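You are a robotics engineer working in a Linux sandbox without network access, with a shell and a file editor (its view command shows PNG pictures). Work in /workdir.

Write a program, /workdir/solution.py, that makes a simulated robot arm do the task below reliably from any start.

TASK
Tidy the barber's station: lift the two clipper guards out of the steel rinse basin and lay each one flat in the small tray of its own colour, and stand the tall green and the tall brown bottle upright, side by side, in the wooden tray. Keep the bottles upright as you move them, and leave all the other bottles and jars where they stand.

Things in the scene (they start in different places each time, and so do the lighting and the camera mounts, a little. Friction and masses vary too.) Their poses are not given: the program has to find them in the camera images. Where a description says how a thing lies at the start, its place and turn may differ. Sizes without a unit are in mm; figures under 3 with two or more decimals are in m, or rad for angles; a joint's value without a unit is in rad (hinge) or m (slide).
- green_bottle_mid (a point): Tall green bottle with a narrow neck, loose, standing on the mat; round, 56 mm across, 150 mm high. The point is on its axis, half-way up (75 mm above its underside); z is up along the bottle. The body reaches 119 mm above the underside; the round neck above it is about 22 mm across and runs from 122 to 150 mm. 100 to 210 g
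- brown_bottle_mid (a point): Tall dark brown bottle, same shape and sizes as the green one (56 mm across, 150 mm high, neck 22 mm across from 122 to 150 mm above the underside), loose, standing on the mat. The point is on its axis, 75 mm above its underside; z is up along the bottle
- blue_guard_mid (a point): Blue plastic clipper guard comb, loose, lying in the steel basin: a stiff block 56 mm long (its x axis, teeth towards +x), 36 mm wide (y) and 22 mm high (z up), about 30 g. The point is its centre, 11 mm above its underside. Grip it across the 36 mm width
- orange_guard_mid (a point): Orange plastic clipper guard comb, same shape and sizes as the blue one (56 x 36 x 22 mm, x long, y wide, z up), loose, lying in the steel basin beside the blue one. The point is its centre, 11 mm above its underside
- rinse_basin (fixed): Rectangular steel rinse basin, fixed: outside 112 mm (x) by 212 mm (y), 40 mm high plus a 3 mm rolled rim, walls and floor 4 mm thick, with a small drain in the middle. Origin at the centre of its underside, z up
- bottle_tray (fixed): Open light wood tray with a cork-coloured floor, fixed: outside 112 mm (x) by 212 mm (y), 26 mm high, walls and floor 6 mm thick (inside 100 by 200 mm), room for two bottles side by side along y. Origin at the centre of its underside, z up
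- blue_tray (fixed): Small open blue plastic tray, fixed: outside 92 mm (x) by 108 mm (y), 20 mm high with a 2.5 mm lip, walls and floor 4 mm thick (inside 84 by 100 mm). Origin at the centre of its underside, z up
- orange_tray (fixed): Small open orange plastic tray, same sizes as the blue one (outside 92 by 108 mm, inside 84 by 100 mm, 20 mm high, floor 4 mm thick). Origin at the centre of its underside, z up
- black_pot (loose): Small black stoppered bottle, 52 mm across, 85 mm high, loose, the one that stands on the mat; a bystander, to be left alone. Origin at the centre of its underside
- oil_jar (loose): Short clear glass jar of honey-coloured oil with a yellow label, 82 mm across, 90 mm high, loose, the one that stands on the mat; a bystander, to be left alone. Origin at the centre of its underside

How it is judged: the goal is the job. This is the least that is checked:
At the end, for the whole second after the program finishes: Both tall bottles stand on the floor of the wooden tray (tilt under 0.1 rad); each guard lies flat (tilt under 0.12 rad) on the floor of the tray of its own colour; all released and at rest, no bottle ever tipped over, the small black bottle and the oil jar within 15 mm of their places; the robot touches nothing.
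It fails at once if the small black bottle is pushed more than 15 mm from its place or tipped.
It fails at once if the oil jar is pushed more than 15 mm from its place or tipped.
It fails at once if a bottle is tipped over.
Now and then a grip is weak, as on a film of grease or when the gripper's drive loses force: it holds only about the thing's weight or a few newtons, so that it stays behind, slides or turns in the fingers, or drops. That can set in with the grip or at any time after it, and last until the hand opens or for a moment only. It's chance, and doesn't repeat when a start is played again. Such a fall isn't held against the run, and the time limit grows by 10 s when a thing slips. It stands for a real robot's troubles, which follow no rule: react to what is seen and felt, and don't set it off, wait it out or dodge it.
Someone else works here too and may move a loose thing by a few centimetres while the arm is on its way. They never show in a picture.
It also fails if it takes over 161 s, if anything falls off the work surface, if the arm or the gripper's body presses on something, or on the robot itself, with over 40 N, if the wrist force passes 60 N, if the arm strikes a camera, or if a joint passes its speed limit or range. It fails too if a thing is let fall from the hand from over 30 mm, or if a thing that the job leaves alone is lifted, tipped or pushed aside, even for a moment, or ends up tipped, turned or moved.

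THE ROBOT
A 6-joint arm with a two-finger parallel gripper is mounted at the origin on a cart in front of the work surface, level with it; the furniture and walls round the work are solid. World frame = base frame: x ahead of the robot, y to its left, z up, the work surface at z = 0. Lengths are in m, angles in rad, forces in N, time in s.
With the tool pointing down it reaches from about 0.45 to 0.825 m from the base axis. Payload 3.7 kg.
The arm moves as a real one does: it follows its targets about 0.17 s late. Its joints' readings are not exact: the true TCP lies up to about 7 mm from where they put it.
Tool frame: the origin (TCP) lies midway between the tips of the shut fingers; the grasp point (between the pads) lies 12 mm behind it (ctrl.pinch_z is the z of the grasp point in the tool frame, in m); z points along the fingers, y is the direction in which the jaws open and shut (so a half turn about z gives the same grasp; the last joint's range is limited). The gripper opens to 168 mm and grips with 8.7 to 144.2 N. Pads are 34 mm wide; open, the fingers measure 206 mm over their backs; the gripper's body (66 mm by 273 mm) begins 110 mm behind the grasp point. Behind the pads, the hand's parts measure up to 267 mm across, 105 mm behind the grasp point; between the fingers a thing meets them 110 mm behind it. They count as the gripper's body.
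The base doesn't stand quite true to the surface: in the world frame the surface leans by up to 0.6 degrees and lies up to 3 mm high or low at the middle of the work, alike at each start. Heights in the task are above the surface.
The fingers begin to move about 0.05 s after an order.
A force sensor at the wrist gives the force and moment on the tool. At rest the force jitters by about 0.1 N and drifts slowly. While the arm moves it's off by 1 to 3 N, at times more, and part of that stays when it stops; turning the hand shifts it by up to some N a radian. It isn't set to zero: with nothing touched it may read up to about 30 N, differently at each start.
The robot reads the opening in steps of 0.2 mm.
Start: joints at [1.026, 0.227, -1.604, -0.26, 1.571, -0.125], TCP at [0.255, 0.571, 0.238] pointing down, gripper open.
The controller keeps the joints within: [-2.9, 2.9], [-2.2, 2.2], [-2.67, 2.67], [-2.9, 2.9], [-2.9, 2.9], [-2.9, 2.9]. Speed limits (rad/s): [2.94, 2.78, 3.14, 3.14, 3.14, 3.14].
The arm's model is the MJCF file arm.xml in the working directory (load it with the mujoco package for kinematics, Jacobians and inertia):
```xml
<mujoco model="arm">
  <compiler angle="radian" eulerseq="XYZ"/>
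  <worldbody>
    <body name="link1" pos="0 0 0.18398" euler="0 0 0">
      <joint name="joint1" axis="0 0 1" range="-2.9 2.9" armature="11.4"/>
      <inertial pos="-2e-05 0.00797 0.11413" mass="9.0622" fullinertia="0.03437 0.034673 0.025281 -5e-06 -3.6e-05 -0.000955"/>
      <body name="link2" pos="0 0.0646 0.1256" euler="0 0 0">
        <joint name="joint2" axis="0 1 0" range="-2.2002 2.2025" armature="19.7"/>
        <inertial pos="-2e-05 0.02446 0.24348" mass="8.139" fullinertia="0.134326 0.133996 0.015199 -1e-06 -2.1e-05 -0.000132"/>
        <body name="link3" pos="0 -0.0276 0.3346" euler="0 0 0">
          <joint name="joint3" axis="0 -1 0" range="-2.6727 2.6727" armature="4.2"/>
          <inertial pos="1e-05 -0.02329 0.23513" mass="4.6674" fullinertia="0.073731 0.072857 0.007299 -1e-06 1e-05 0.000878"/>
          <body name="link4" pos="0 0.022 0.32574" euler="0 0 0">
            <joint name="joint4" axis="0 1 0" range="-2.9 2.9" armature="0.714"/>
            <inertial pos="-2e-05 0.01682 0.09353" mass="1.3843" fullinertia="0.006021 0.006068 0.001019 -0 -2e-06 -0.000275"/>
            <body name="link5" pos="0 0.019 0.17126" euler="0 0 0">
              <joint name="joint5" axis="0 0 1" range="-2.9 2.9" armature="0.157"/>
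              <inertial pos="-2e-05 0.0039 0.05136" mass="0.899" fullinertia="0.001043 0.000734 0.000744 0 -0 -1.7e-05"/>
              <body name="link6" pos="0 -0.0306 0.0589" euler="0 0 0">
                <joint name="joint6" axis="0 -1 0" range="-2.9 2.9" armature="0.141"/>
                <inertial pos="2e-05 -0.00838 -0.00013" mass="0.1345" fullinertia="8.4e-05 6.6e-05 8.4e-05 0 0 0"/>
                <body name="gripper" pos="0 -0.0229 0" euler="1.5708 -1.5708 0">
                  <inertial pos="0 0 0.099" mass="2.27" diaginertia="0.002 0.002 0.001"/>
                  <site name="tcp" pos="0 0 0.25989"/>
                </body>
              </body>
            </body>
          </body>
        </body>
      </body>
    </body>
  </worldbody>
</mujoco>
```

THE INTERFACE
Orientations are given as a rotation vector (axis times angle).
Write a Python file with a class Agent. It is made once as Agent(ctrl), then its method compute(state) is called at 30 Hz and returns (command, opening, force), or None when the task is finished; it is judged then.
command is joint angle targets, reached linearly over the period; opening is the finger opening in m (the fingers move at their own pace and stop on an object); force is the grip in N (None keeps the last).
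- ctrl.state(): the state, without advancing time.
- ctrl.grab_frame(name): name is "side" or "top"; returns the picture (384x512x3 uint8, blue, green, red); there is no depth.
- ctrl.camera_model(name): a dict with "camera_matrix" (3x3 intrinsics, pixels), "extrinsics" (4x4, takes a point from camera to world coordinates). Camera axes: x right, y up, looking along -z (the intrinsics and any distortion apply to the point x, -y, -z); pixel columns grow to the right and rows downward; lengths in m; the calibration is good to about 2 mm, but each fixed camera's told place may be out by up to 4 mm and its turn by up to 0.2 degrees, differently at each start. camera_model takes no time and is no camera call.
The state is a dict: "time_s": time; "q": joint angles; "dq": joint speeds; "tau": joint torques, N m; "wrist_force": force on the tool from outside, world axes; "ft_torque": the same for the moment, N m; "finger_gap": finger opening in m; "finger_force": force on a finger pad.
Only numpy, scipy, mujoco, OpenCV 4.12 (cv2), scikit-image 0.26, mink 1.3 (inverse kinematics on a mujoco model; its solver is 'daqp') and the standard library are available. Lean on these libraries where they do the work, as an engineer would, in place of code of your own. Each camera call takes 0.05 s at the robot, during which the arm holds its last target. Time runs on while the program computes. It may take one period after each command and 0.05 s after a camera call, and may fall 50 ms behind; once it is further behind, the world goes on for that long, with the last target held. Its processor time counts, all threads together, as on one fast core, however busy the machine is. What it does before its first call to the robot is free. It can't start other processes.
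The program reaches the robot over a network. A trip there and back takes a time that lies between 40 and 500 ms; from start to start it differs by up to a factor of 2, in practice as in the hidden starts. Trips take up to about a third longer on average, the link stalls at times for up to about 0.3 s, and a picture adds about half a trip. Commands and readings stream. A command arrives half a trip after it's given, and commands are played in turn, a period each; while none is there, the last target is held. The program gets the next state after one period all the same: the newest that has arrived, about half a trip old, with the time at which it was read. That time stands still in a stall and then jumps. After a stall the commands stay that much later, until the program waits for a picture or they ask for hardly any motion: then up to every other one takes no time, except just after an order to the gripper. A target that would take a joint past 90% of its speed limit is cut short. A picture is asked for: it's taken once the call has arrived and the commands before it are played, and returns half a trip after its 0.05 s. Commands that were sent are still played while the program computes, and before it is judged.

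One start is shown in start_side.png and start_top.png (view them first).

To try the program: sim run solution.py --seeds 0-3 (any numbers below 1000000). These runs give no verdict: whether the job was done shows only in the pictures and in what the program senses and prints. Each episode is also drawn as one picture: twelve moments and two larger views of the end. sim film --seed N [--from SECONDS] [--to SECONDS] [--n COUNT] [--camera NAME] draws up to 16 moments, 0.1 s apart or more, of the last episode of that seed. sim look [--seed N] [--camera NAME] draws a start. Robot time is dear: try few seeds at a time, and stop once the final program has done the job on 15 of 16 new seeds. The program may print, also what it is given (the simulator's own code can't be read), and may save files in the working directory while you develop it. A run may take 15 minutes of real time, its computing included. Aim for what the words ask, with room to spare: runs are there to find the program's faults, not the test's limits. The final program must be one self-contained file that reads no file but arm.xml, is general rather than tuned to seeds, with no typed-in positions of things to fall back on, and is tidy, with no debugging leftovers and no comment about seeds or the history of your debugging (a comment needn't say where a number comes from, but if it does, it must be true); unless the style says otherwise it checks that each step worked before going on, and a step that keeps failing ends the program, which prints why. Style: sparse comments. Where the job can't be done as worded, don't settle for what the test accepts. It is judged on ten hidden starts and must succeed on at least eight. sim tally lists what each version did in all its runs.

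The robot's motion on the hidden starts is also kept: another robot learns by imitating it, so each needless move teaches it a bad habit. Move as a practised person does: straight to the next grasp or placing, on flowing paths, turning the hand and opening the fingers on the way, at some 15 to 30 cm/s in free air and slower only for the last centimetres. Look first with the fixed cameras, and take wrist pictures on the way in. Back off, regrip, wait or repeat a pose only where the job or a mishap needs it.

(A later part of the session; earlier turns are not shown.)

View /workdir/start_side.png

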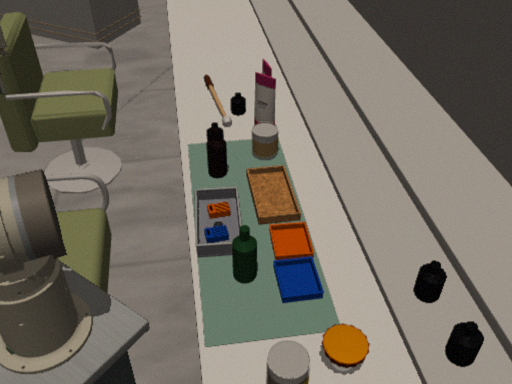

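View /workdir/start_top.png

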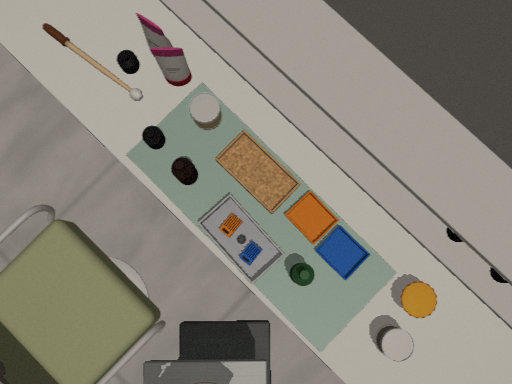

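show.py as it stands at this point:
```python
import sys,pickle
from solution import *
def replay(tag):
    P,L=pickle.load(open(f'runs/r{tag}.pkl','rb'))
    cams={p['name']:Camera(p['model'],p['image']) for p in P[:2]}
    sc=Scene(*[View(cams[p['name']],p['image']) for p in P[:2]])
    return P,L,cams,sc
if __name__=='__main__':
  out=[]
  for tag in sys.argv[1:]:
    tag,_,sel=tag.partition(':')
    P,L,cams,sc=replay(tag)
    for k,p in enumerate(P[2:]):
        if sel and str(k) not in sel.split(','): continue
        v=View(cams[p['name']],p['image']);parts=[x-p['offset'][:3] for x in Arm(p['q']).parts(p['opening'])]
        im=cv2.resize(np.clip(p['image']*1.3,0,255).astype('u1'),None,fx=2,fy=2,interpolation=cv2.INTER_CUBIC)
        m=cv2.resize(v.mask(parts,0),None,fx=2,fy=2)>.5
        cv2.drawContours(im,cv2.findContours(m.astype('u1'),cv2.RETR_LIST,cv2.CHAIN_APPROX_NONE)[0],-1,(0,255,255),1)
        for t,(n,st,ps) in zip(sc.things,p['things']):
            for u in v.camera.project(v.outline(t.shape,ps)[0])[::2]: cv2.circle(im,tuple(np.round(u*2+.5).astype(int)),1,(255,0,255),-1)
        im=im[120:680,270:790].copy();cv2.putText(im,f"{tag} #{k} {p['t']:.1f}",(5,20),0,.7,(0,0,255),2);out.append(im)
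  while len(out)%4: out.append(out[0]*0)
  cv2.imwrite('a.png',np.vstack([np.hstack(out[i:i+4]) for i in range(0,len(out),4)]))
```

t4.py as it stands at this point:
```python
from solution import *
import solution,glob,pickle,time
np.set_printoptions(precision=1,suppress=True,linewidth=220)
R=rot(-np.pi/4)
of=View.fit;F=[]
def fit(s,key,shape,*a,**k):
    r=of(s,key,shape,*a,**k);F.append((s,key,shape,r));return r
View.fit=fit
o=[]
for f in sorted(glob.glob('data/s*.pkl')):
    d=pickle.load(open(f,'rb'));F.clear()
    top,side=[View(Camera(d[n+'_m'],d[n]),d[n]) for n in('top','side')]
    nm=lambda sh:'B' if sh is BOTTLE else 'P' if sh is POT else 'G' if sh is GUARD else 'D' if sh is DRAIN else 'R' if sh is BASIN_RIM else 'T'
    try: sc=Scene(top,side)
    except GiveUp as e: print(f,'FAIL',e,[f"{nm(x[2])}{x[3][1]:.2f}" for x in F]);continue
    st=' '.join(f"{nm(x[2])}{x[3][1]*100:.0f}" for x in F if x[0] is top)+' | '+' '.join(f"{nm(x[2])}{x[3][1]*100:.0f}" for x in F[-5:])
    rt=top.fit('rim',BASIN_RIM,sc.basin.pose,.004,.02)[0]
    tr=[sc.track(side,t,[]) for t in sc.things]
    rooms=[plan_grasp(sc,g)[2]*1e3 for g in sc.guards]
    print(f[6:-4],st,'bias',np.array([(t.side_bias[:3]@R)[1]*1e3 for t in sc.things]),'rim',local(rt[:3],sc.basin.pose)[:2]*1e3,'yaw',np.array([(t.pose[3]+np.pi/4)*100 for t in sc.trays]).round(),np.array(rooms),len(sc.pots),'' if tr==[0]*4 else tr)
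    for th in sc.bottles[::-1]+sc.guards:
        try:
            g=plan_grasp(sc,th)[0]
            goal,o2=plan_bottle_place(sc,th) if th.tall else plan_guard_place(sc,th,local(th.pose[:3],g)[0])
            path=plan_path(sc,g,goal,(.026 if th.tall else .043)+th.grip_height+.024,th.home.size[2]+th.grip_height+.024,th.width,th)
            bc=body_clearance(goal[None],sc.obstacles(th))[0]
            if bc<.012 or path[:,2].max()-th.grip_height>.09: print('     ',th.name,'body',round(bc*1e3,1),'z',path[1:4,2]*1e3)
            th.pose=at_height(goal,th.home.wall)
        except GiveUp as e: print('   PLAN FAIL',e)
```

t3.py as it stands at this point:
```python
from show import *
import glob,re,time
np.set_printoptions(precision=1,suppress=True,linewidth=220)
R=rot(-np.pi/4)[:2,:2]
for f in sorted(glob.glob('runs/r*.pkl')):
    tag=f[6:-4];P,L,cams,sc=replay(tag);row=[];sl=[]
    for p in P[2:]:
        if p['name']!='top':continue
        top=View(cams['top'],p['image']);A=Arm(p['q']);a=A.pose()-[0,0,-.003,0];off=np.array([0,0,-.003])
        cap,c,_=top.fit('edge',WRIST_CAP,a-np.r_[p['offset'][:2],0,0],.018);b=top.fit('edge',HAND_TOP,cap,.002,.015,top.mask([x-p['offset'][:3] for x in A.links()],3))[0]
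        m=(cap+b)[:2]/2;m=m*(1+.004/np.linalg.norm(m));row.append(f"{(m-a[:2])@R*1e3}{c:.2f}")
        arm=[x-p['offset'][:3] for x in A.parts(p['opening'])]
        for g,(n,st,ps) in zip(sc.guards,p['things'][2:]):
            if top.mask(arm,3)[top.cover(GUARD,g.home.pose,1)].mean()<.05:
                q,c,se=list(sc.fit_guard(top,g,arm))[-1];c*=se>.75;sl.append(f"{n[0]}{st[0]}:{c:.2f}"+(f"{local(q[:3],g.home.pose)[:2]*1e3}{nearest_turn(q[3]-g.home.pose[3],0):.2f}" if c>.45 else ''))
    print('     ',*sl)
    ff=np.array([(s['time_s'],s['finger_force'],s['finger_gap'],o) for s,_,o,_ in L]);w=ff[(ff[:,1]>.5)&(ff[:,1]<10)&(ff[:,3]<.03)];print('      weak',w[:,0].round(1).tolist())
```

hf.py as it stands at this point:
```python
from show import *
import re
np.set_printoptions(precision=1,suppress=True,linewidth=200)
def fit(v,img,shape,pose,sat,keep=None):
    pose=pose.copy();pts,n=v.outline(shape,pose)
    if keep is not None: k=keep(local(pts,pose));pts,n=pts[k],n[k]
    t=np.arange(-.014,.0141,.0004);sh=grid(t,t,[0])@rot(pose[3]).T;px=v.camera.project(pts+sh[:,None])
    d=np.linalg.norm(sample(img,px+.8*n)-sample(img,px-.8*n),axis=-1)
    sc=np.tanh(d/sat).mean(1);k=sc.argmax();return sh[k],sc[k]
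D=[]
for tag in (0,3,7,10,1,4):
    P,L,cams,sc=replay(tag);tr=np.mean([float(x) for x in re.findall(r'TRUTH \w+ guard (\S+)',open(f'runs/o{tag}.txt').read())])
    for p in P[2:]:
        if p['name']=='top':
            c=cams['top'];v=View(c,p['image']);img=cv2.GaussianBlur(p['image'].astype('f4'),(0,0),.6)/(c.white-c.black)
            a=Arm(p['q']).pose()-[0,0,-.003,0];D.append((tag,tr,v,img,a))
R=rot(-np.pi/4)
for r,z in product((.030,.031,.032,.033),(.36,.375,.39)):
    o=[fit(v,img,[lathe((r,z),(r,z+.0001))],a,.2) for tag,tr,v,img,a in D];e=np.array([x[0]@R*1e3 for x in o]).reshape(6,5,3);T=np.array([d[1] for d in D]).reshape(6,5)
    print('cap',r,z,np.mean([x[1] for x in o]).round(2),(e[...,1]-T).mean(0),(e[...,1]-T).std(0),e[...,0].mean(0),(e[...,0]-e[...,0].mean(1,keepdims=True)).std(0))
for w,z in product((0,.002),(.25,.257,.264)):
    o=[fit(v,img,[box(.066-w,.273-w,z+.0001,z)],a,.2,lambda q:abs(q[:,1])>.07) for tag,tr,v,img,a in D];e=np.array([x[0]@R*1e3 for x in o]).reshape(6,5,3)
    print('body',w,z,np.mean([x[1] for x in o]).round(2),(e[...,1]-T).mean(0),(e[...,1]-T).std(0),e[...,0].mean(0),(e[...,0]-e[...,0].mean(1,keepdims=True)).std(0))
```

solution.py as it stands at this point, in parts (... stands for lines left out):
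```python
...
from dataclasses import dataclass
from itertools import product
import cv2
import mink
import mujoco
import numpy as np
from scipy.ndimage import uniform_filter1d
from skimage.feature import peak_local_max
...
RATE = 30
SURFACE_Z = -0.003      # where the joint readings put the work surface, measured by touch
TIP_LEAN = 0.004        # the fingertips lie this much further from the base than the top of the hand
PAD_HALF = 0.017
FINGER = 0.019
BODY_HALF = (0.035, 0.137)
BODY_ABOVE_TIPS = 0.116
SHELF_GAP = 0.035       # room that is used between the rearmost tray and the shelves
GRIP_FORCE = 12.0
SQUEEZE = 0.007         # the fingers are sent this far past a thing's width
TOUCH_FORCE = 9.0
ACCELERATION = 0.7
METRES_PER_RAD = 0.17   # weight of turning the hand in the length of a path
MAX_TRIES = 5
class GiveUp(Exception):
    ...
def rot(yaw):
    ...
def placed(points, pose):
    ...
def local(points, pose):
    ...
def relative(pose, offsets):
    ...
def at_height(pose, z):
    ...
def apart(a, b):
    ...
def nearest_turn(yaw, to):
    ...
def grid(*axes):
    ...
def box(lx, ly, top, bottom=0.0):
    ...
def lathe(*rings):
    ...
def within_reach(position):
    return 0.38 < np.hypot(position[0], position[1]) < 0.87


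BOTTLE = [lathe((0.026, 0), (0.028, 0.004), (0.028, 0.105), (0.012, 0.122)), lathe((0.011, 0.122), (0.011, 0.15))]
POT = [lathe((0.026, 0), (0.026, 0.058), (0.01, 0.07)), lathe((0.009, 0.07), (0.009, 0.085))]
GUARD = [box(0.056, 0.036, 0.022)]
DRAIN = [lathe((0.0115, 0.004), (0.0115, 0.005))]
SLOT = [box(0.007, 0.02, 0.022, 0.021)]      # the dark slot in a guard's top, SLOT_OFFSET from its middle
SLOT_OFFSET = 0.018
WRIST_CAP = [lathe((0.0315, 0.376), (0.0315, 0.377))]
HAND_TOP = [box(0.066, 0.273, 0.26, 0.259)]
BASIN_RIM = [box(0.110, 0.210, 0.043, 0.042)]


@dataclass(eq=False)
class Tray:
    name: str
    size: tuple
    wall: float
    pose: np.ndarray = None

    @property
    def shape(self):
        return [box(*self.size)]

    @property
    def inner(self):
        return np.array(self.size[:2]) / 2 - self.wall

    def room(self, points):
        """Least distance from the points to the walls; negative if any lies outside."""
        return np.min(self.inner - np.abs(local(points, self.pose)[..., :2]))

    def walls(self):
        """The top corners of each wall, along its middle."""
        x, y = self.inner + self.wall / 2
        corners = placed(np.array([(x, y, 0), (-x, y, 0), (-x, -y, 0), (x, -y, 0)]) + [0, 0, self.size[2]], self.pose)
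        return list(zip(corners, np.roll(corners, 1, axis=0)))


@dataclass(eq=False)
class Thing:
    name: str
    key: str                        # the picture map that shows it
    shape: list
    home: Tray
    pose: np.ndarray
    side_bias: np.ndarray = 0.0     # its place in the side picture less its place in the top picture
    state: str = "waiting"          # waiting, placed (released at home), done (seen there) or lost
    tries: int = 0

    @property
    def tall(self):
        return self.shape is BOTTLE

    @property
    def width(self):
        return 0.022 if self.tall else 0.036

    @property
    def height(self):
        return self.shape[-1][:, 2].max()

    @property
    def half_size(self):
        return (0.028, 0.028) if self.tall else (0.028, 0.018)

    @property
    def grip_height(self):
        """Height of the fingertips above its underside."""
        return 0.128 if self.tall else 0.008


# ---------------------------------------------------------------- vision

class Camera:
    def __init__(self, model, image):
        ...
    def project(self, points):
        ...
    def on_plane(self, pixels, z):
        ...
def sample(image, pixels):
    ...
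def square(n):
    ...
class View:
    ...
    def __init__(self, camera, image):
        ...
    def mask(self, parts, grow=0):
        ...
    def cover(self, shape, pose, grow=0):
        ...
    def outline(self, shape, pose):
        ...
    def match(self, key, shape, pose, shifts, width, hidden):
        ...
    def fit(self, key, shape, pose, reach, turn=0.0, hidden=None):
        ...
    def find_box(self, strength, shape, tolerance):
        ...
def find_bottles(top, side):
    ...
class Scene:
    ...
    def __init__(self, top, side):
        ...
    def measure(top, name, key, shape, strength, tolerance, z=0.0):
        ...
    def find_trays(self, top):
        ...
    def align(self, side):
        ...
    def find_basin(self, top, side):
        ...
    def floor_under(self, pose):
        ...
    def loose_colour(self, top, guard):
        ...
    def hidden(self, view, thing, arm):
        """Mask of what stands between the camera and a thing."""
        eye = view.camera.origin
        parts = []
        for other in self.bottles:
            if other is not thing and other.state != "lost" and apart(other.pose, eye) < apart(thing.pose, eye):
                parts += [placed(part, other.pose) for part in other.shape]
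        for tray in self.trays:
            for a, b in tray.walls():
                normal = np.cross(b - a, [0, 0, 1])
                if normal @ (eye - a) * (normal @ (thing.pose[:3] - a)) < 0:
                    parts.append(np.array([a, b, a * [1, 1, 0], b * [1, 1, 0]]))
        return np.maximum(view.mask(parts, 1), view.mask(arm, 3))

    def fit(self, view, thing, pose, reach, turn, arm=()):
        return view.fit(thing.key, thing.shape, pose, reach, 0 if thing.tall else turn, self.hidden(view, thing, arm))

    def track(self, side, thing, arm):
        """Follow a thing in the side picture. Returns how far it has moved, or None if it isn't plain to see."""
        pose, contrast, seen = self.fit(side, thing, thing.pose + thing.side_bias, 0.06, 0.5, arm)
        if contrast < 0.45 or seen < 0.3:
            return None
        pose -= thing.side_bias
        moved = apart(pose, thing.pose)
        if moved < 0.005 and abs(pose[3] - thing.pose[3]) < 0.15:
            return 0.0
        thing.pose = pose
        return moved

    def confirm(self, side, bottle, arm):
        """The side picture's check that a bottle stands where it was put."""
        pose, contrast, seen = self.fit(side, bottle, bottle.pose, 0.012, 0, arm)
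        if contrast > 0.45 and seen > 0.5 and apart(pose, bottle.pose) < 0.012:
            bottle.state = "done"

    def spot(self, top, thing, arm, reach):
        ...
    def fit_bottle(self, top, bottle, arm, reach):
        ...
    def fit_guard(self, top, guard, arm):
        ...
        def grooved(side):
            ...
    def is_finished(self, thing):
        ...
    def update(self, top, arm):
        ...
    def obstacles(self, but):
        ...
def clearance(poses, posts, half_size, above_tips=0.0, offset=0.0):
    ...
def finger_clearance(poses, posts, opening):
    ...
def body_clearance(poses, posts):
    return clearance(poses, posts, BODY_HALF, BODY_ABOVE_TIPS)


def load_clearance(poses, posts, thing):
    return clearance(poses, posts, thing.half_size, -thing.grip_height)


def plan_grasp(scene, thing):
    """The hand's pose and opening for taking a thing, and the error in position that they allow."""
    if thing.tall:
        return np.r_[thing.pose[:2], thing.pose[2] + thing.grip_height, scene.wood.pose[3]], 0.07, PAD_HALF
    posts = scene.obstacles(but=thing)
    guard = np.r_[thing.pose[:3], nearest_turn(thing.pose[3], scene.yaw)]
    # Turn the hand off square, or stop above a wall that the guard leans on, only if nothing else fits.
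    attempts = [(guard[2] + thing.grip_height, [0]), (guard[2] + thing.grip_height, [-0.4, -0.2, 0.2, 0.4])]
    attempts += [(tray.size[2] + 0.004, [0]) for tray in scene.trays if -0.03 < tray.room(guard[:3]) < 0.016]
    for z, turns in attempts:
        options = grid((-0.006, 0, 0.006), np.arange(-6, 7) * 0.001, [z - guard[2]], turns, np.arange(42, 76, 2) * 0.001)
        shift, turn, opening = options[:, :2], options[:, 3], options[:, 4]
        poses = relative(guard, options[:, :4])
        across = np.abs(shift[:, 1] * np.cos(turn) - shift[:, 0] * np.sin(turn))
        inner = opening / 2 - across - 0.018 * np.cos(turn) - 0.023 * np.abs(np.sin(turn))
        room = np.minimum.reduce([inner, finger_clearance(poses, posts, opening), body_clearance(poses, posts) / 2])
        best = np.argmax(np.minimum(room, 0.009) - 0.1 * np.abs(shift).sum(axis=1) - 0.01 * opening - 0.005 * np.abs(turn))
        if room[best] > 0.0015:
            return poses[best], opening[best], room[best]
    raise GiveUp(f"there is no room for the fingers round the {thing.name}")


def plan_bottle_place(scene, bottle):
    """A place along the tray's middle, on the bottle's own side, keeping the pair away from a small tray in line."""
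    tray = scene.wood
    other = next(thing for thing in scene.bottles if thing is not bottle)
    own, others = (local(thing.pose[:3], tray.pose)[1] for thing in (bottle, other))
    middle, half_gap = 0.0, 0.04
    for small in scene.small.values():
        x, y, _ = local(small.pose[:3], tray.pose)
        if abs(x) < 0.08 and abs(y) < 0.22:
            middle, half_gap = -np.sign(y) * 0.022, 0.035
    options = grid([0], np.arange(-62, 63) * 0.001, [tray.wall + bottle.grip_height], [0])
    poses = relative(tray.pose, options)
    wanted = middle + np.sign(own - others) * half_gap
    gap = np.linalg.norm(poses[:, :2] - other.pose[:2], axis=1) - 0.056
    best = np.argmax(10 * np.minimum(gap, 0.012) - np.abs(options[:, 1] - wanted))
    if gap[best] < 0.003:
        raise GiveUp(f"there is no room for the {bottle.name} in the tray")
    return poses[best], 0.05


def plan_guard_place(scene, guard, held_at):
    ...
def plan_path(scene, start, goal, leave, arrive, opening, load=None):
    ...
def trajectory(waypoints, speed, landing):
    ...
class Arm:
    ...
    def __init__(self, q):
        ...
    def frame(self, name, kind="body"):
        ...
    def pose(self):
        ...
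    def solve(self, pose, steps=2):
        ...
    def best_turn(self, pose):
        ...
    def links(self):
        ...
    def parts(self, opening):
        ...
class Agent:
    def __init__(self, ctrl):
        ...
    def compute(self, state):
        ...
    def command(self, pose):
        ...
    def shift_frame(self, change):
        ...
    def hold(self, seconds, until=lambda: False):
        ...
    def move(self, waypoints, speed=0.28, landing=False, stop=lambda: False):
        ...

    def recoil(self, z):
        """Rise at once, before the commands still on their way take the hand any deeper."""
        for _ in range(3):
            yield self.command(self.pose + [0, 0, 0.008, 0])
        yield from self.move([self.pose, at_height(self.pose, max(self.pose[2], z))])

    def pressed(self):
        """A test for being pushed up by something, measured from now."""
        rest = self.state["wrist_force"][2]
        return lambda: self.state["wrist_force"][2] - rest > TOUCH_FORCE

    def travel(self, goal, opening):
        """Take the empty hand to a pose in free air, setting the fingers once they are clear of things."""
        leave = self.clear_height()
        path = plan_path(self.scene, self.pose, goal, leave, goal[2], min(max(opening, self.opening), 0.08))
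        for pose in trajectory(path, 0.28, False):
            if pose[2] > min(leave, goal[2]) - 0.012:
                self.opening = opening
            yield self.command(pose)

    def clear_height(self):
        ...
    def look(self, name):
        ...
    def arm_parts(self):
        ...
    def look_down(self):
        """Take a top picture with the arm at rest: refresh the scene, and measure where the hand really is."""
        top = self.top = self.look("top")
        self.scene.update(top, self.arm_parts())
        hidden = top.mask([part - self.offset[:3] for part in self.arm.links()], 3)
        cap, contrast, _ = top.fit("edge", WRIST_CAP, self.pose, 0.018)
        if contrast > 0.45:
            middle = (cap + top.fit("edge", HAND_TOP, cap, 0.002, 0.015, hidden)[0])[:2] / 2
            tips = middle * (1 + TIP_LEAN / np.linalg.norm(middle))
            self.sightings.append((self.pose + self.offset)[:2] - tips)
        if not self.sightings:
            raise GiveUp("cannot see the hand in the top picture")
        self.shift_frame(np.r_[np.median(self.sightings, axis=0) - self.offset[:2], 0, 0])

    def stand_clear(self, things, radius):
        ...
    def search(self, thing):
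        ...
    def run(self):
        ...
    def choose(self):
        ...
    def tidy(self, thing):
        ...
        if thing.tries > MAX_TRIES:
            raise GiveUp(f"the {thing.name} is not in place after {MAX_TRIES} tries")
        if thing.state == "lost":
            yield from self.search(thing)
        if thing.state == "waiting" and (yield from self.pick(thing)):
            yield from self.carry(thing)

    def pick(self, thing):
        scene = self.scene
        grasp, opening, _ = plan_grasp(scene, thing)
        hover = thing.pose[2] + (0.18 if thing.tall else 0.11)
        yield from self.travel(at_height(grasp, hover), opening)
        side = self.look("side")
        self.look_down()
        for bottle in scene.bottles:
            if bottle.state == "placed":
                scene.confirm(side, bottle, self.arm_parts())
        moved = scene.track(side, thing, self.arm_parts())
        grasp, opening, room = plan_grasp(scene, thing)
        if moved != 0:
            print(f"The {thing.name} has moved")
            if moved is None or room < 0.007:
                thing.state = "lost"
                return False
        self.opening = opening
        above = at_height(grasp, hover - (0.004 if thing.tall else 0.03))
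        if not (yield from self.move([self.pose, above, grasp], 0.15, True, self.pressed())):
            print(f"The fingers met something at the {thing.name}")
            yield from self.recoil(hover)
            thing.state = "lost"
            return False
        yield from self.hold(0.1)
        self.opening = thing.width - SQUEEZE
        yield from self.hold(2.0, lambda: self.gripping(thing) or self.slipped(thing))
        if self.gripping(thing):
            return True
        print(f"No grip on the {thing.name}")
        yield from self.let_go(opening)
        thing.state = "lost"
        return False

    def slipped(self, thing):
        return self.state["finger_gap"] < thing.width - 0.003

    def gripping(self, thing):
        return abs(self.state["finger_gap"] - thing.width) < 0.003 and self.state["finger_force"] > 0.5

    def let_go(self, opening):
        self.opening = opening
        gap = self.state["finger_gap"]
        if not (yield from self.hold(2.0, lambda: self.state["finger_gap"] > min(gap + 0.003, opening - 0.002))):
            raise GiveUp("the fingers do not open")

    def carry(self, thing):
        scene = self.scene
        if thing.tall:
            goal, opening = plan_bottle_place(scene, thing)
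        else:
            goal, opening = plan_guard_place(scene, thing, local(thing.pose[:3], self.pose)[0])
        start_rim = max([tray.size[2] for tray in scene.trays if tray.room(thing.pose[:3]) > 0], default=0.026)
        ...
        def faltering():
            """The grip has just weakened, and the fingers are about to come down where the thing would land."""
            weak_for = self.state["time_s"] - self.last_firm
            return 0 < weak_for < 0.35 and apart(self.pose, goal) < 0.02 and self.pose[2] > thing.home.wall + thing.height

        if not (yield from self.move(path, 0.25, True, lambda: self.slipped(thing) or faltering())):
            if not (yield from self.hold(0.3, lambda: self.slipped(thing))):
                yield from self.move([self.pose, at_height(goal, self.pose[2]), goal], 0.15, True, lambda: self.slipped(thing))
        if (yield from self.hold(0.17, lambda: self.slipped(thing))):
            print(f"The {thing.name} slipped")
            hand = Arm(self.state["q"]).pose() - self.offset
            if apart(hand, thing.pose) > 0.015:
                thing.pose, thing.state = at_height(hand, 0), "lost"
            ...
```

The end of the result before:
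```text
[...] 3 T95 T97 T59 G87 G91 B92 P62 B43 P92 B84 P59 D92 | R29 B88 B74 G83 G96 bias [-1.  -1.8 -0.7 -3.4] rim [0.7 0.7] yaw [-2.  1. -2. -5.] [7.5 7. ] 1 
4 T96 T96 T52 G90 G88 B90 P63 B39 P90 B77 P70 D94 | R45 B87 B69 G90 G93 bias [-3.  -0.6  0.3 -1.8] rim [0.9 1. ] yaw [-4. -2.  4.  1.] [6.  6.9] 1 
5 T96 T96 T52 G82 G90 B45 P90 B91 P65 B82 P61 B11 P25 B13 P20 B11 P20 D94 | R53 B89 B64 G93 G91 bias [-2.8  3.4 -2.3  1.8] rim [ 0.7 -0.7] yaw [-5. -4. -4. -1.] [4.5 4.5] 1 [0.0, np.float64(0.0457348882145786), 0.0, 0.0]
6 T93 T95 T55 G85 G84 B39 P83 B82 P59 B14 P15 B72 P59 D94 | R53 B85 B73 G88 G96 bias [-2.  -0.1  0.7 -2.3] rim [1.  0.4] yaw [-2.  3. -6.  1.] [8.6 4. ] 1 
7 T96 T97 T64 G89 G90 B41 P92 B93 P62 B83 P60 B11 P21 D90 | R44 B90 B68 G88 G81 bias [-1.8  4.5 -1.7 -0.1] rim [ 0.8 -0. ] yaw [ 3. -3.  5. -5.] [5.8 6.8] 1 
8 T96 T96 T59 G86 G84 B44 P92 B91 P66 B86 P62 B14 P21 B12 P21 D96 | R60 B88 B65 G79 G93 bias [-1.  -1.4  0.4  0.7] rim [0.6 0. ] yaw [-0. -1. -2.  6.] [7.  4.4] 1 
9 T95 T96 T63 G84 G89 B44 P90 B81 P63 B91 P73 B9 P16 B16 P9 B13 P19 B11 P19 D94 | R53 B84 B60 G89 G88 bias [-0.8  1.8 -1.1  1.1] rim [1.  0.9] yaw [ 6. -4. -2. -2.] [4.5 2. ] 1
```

```bash
cd /workdir; python - <<'E'
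s=open('solution.py').read()
def rep(a,b):
    global s
    assert s.count(a)==1,(s.count(a),a)
    s=s.replace(a,b)
a=s.index("def plan_grasp(");b=s.index("def plan_bottle_place")
s=s[:a]+'''@dataclass
class Grasp:
    pose: np.ndarray
    opening: float
    narrowed: float = 0.0   # the fingers pass the basin's rim this much less open, and spread below it


def plan_grasp(scene, thing):
    if thing.tall:
        return Grasp(np.r_[thing.pose[:2], thing.pose[2] + thing.grip_height, scene.wood.pose[3]], 0.07)
    posts = scene.obstacles(but=thing)
    guard = np.r_[thing.pose[:3], nearest_turn(thing.pose[3], scene.yaw)]

    def best(height, turns, shifts, narrowed=0.0):
        """The grasp that allows the largest error in position, and that error."""
        options = grid((-0.006, 0, 0.006), shifts, [height], turns, np.arange(42, 76) * 0.001)
        x, y, _, turn, opening = options.T
        poses = relative(guard, options[:, :4])
        off_centre = np.abs(y * np.cos(turn) - x * np.sin(turn))
        inner = opening / 2 + (off_centre if narrowed else -off_centre) - 0.018 * np.cos(turn) - 0.023 * np.abs(np.sin(turn))
        room = np.minimum.reduce([inner, finger_clearance(poses, posts, opening - narrowed), body_clearance(poses, posts) / 2])
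        k = np.argmax(np.minimum(room, 0.009) - 0.1 * (np.abs(x) + np.abs(y)) - 0.01 * opening - 0.005 * np.abs(turn))
        return Grasp(poses[k], opening[k], narrowed), room[k]

    shifts = np.arange(-6, 7, 2) * 0.001
    grasp, room = best(thing.grip_height, [0], shifts)
    return grasp


'''+s[b:]
# final form of the tail
rep('''        inner = opening / 2 + (off_centre if narrowed else -off_centre) - 0.018''','''        inner = opening / 2 - off_centre - 0.018''')
rep('''    grasp, room = best(thing.grip_height, [0], shifts)
    return grasp
''','''    square_on = best(thing.grip_height, [0], shifts)
    choices = [square_on]
    if square_on[1] < 0.006 and scene.basin.room(guard[:3]) > 0:
        # The fingers give way to the wall as they spread; the inner one gets room to spare for that.
        grasp, room = best(thing.grip_height, [0], [0], narrowed=0.011)
        inwards = 0.004 * np.sign(local(scene.basin.pose[:3], grasp.pose)[1])
        grasp.pose = relative(grasp.pose, grid([0], [inwards], [0], [0]))[0]
        grasp.opening += 0.008
        choices.append((grasp, room - 0.002))
    if max(room for _, room in choices) < 0.002:
        # A guard that has fallen badly: turn the hand off square, or stay above the wall that it leans on.
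        choices.append(best(thing.grip_height, [-0.4, -0.2, 0.2, 0.4], shifts))
        if choices[-1][1] < 0.002:
            choices += [best(tray.size[2] + 0.004 - guard[2], [0], shifts)
                        for tray in scene.trays if -0.03 < tray.room(guard[:3]) < 0.016]
    grasp, room = max(choices, key=lambda choice: choice[1])
    if room < 0.001:
        raise GiveUp(f"there is no room for the fingers round the {thing.name}")
    return grasp
''')
a=s.index("    def track(");b=s.index("    def confirm(")
s=s[:a]+'''    def unmoved(self, side, thing, arm):
        """Whether the side picture still shows a thing in its place, rather than better somewhere near."""
        expected = thing.pose + thing.side_bias
        _, contrast, seen = self.fit(side, thing, expected, 0.002, 0.03, arm)
        pose, rival, rival_seen = self.fit(side, thing, expected, 0.05, 0.4, arm)
        better = (rival - 0.25) * rival_seen > (contrast - 0.25) * seen + 0.02
        return contrast > 0.45 and not (better and apart(pose, expected) > 0.006)

'''+s[b:]
rep('''        parts = []
        for other in self.bottles:''','''        parts = [placed(part, pose) for pose in self.pots for part in POT]
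        for other in self.bottles:''')
rep('"""Mask of what stands between the camera and a thing."""','"""Mask of what stands between the camera and a thing, or could be taken for a part of it."""')
rep("    tries: int = 0\n","    tries: int = 0\n    doubted: bool = False           # the side picture has already sent us to look for it from above\n")
a=s.index("    def pick(");b=s.index("    def slipped(")
s=s[:a]+'''    def pick(self, thing):
        scene = self.scene
        grasp = plan_grasp(scene, thing)
        hover = thing.pose[2] + (0.18 if thing.tall else 0.11)
        yield from self.travel(at_height(grasp.pose, hover), grasp.opening - grasp.narrowed)
        side = self.look("side")
        self.look_down()
        for bottle in scene.bottles:
            if bottle.state == "placed":
                scene.confirm(side, bottle, self.arm_parts())
        if not thing.doubted and not scene.unmoved(side, thing, self.arm_parts()):
            print(f"The {thing.name} has moved")
            thing.state, thing.doubted = "lost", True
            return False
        grasp = plan_grasp(scene, thing)
        if not (yield from self.descend(grasp, hover - (0.004 if thing.tall else 0.03))):
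            print(f"The fingers met something at the {thing.name}")
            yield from self.recoil(hover)
            thing.state = "lost"
            return False
        self.opening = thing.width - SQUEEZE
        yield from self.hold(2.0, lambda: self.gripping(thing) or self.slipped(thing))
        if self.gripping(thing):
            return True
        print(f"No grip on the {thing.name}")
        yield from self.let_go(grasp.opening - grasp.narrowed)
        thing.state = "lost"
        return False

    def descend(self, grasp, lined_up):
        """Line up over a grasp by a given height and go down to it. Returns False if something is in the way."""
        self.opening = grasp.opening - grasp.narrowed
        rest = self.state["wrist_force"][2]

        def blocked():
            return self.state["wrist_force"][2] - rest > TOUCH_FORCE

        path = [self.pose, at_height(grasp.pose, lined_up), grasp.pose]
        if grasp.narrowed:
            below_rim = at_height(grasp.pose, self.scene.basin.size[2] - 0.011)
            if not (yield from self.move(path[:2] + [below_rim], 0.15, True, blocked)):
                return False
            yield from self.hold(0.07)
            self.opening = grasp.opening
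            path = [below_rim, grasp.pose]
        return (yield from self.move(path, 0.15, True, blocked)) and not (yield from self.hold(0.1, blocked))

'''+s[b:]
a=s.index("    def pressed(self)");b=s.index("    def travel(")
s=s[:a]+s[b:]
rep('''            hand = Arm(self.state["q"]).pose() - self.offset
''','''            hand = Arm(self.state["q"]).pose() - self.offset
            thing.doubted = False
''')
rep("if contrast > 0.45:\n            middle","if contrast > 0.4:\n            middle")
open('solution.py','w').write(s)
h=open('hooks.txt').read()
h=h[:h.index("_otr=")]+'''_opg=plan_grasp
_LAST=[None]
def plan_grasp(sc,t):
    g=_opg(sc,t)
    if not t.tall and _LAST[0]!=t.name: print('grasp',t.name,round(g.opening,3),g.narrowed,'wall',(finger_clearance(g.pose[None],sc.obstacles(t),g.opening)*1e3).round(1))
    _LAST[0]=t.name
    return g
'''
open('hooks.txt','w').write(h)
t=open('t4.py').read()
t=t.replace("tr=[sc.track(side,t,[]) for t in sc.things]","tr=[0 if sc.unmoved(side,t,[]) else 1 for t in sc.things]").replace("[plan_grasp(sc,g)[2]*1e3 for g in sc.guards]","[(G.opening*1e3,G.narrowed*1e3,finger_clearance(G.pose[None],sc.obstacles(g),G.opening)[0]*1e3) for g in sc.guards for G in [plan_grasp(sc,g)]]").replace("plan_grasp(sc,th)[0]","plan_grasp(sc,th).pose").replace("print(f[6:-4],st,'bias'","print(f[6:-4],'bias'").replace("np.array(rooms)","np.array(rooms).ravel()")
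open('t4.py','w').write(t)
E
OMP_NUM_THREADS=1 python t4.py | cut -c1-200 | sed 's/rim.*yaw \[[^]]*\]//' 
cat > t5.py <<'E'
from show import *
import glob
rng=np.random.default_rng(0);fp=n=fn=m=0
for f in sorted(glob.glob('runs/r*.pkl')):
    tag=f[6:-4]
    if 'TRUTH' in open(f'runs/o{tag}.txt').read(): continue
    P,L,cams,sc=replay(tag)
    for p in P[2:]:
        if p['name']!='side':continue
        for t,(nm,st,ps) in zip(sc.things,p['things']): t.pose=ps.copy();t.state=st
        A=Arm(p['q']);t=min(sc.things,key=lambda t:apart(t.pose,A.pose()));v=View(cams['side'],p['image'])
        if sc.is_finished(t):continue
        arm=[x-p['offset'][:3] for x in A.parts(p['opening'])];n+=1
        if not sc.unmoved(v,t,arm): fp+=1;print('FP',tag,t.name)
        p0=t.pose.copy()
        for a in np.arange(8)*np.pi/4:
          for d in (.012,.03):
            t.pose=p0+[d*np.cos(a),d*np.sin(a),0,0];m+=1
            if sc.unmoved(v,t,arm): fn+=1;print('FN',tag,t.name,round(a,2),d)
print(fp,n,fn,m)
E
OMP_NUM_THREADS=1 python t5.py
```

```text
0 bias [ 0.  -1.6 -3.  -1.6]  [54.   0.  11.  48.   0.   6.2] 1 
1 bias [-1.   3.8 -1.1 -0.7]  [50.   0.   6.8 49.   0.   6.7] 1 
10 bias [-1.7  0.8 -1.3 -0.7]  [48.   0.   6.  52.   0.   8.4] 1 
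100 bias [-1.1 -2.3  0.7  2.3]  [51.   0.   7.9 45.   0.  11.8] 1 
101 bias [-2.3  3.3  1.7 -1. ]  [46.   0.   4.5 45.   0.   4.6] 1 
      blue guard body 9.3 z [75.  74.8 74.5]
102 bias [ 0.  -2.3 -2.7 -1. ]  [58.  11.   1.8 49.   0.   7. ] 1 
103 bias [-2.4  1.  -1.1  0.6]  [51.   0.   7.6 54.   0.   9.8] 1 
104 bias [-2.  -0.8  0.  -2.4]  [60.  11.   2.6 52.   0.   8.3] 1 
105 bias [-1.1  0.4 -0.1  0.7]  [51.   0.   3.  45.   0.   7.2] 1 
106 bias [-1.   0.3 -0.1  2. ]  [51.   0.   7.  56.   0.   5.1] 1 
      blue guard body 8.8 z [75.  74.8 74.5]
107 bias [-2.5 -1.4 -2.5 -0.7]  [54.   0.   9.3 49.   0.   6.8] 1 
108 bias [-2.5  2.4  0.4 -1.4]  [54.   0.   9.5 53.   0.   8.1] 1 
109 bias [-2.4  1.8  1.1 -2. ]  [49.   0.   6.3 50.   0.   3.2] 1 
11 bias [-1.6  0.   0.7 -1.8]  [61.   0.   3.6 45.   0.   5.9] 1 
110 bias [ 0.1 -0.4  0.3 -0.6]  [45.   0.   9.9 45.   0.   9.9] 1 
111 bias [-2.3  2.8 -0.3  0.7]  [60.   0.   2.9 45.   0.   4.4] 1 
      orange guard body 8.2 z [75.  74.8 74.5]
112 bias [-0.6  0.6 -0.6  1. ]  [49.   0.   6.1 59.   0.  12.2] 1 
113 bias [-2.7 -1.3 -1.3  1.4]  [49.   0.   6.6 58.  11.   1.9] 1 
114 bias [-2.4 -0.3  0.3 -1.7]  [61.   0.   8.2 49.   0.   6.4] 1 
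115 bias [-1.6  0.  -1.3  1.1]  [57.  11.   0.5 59.  11.   2.2] 1 
116 bias [-3.4  3.   1.1 -1. ]  [53.   0.   8.2 49.   0.   6.6] 1 
117 bias [-0.7  0.3 -0.7 -0.6]  [57.  11.   1.  61.  11.   2.8] 1 
118 bias [-2.5  0.7  0.6 -2.5]  [50.   0.   6.7 51.   0.   7.2] 1 
119 bias [-3.5 -1.1  2.1  0.3]  [58.   0.   3.4 62.  11.   3.2] 1 
120 bias [-2.3 -0.1 -0.3 -3.1]  [53.   0.   9.8 63.   0.   4.6] 1 
121 bias [-2.3 -1.3 -2.  -0.3]  [45.   0.   6.3 45.   0.   9.7] 1 
122 bias [-2.5  1.  -2.5  0.3]  [53.   0.   8.2 59.  11.   2. ] 1 
123 bias [-1.  -0.1 -1.3  1. ]  [49.   0.   6.  51.   0.   7.3] 1 
124 bias [-3.1 -4.7  0.  -1.1]  [51.   0.   7.1 49.   0.   2.8] 1 
125 bias [-1.3 -2.  -1.6 -1.4]  [54.   0.  10.5 53.   0.   8.2] 1 
126 bias [-2.3  0.4 -2.5  1.7]  [45.   0.   8.5 59.  11.   2.1] 1 
      orange guard body 9.2 z [75.  74.8 74.5]
127 bias [-1.8  1.   2.1 -0.3]  [45.   0.  11.9 49.   0.   6.7] 1 
      blue guard body 10.1 z [75.  74.8 74.5]
128 bias [-1.7  0.  -1.1  0.1]  [48.   0.   9.8 45.   0.   8.9] 1 
129 bias [ 0.  -2.  -3.1 -0.8]  [57.  11.   1.5 59.  11.   1.9] 1 
130 bias [-1.3 -0.6  0.4 -1.8]  [48.   0.   6.3 49.   0.   2.1] 1 
      orange guard body 10.7 z [75.  74.8 74.5]
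131 bias [-0.6 -1.4  1.6  1.3]  [45.   0.  12.2 48.   0.   6. ] 1 
132 bias [-1.   0.8  0.3  1.7]  [57.   0.  12.  45.   0.   8.5] 1 
133 bias [-0.4 -0.6 -2.3 -2.8]  [60.  11.   2.6 51.   0.   7.4] 1 
134 bias [-3.4  1.  -0.1  3.3]  [53.   0.   9.3 62.   0.  12.5] 1 
135 bias [-1.7  1.3  1.8  1.8]  [45.   0.  13.2 45.   0.  14.1] 1 
136 bias [-2.1  1.6  0.1 -1.7]  [54.   0.  10.7 54.   0.   8.5] 1 
137 bias [-2.   0.3 -0.4 -0.6]  [53.   0.   8.8 54.   0.   9.7] 1 
138 bias [-0.6  0.7 -1.   2.4]  [42.   0.   5.3 57.   0.  10.3] 1 
      orange guard body 10.3 z [75.  74.8 74.5]
139 bias [-0.8 -1.  -1.8 -2.4]  [53.   0.   8.3 54.   0.   8.6] 1 
2 bias [-2.   2.1  0.6 -2. ]  [59.  11.   1.7 50.   0.   7.2] 1 
20 bias [-1.3 -1.1 -0.7  0. ]  [60.   0.   3.6 49.   0.   6.9] 1 
21 bias [-0.3 -2.3 -0.3  2.3]  [49.   0.   9.2 66.   0.   9.1] 1 
22 bias [-1.4  0.   0.7  3.3]  [62.   0.  10.7 45.   0.  12.6] 1 
23 bias [-0.7 -0.1 -0.6 -0.4]  [53.   0.   8.1 50.   0.   6.5] 1 
24 bias [-2.1 -1.4  0.3 -3.7]  [61.  11.   2.8 53.   0.   9. ] 1 
3 bias [-1.  -1.6 -0.7 -3.4]  [51.  0.  8. 50.  0.  7.] 1 
4 bias [-3.  -0.   0.3 -1.8]  [49.   0.   6.3 50.   0.   6.9] 1 
5 bias [-2.8  3.1 -2.3  1.8]  [53.   0.   6.2 45.   0.   4.9] 1 
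6 bias [-2.   0.3  0.7 -2.3]  [58.   0.   8.7 44.   0.   4. ] 1 
7 bias [-1.8  1.1 -1.7 -0.1]  [61.  11.   3.7 50.   0.   6.8] 1 
8 bias [-1.  -1.1  0.4  0.7]  [62.   0.   7.4 57.   0.   7.5] 1 
9 bias [-0.8  2.1 -1.1  1.1]  [49.   0.  10.9 50.   0.   2.3] 1 
FP 11 blue guard
FN 21 orange guard 3.93 0.012
FP 8 blue guard
FP 8 blue guard
3 49 1 784
```

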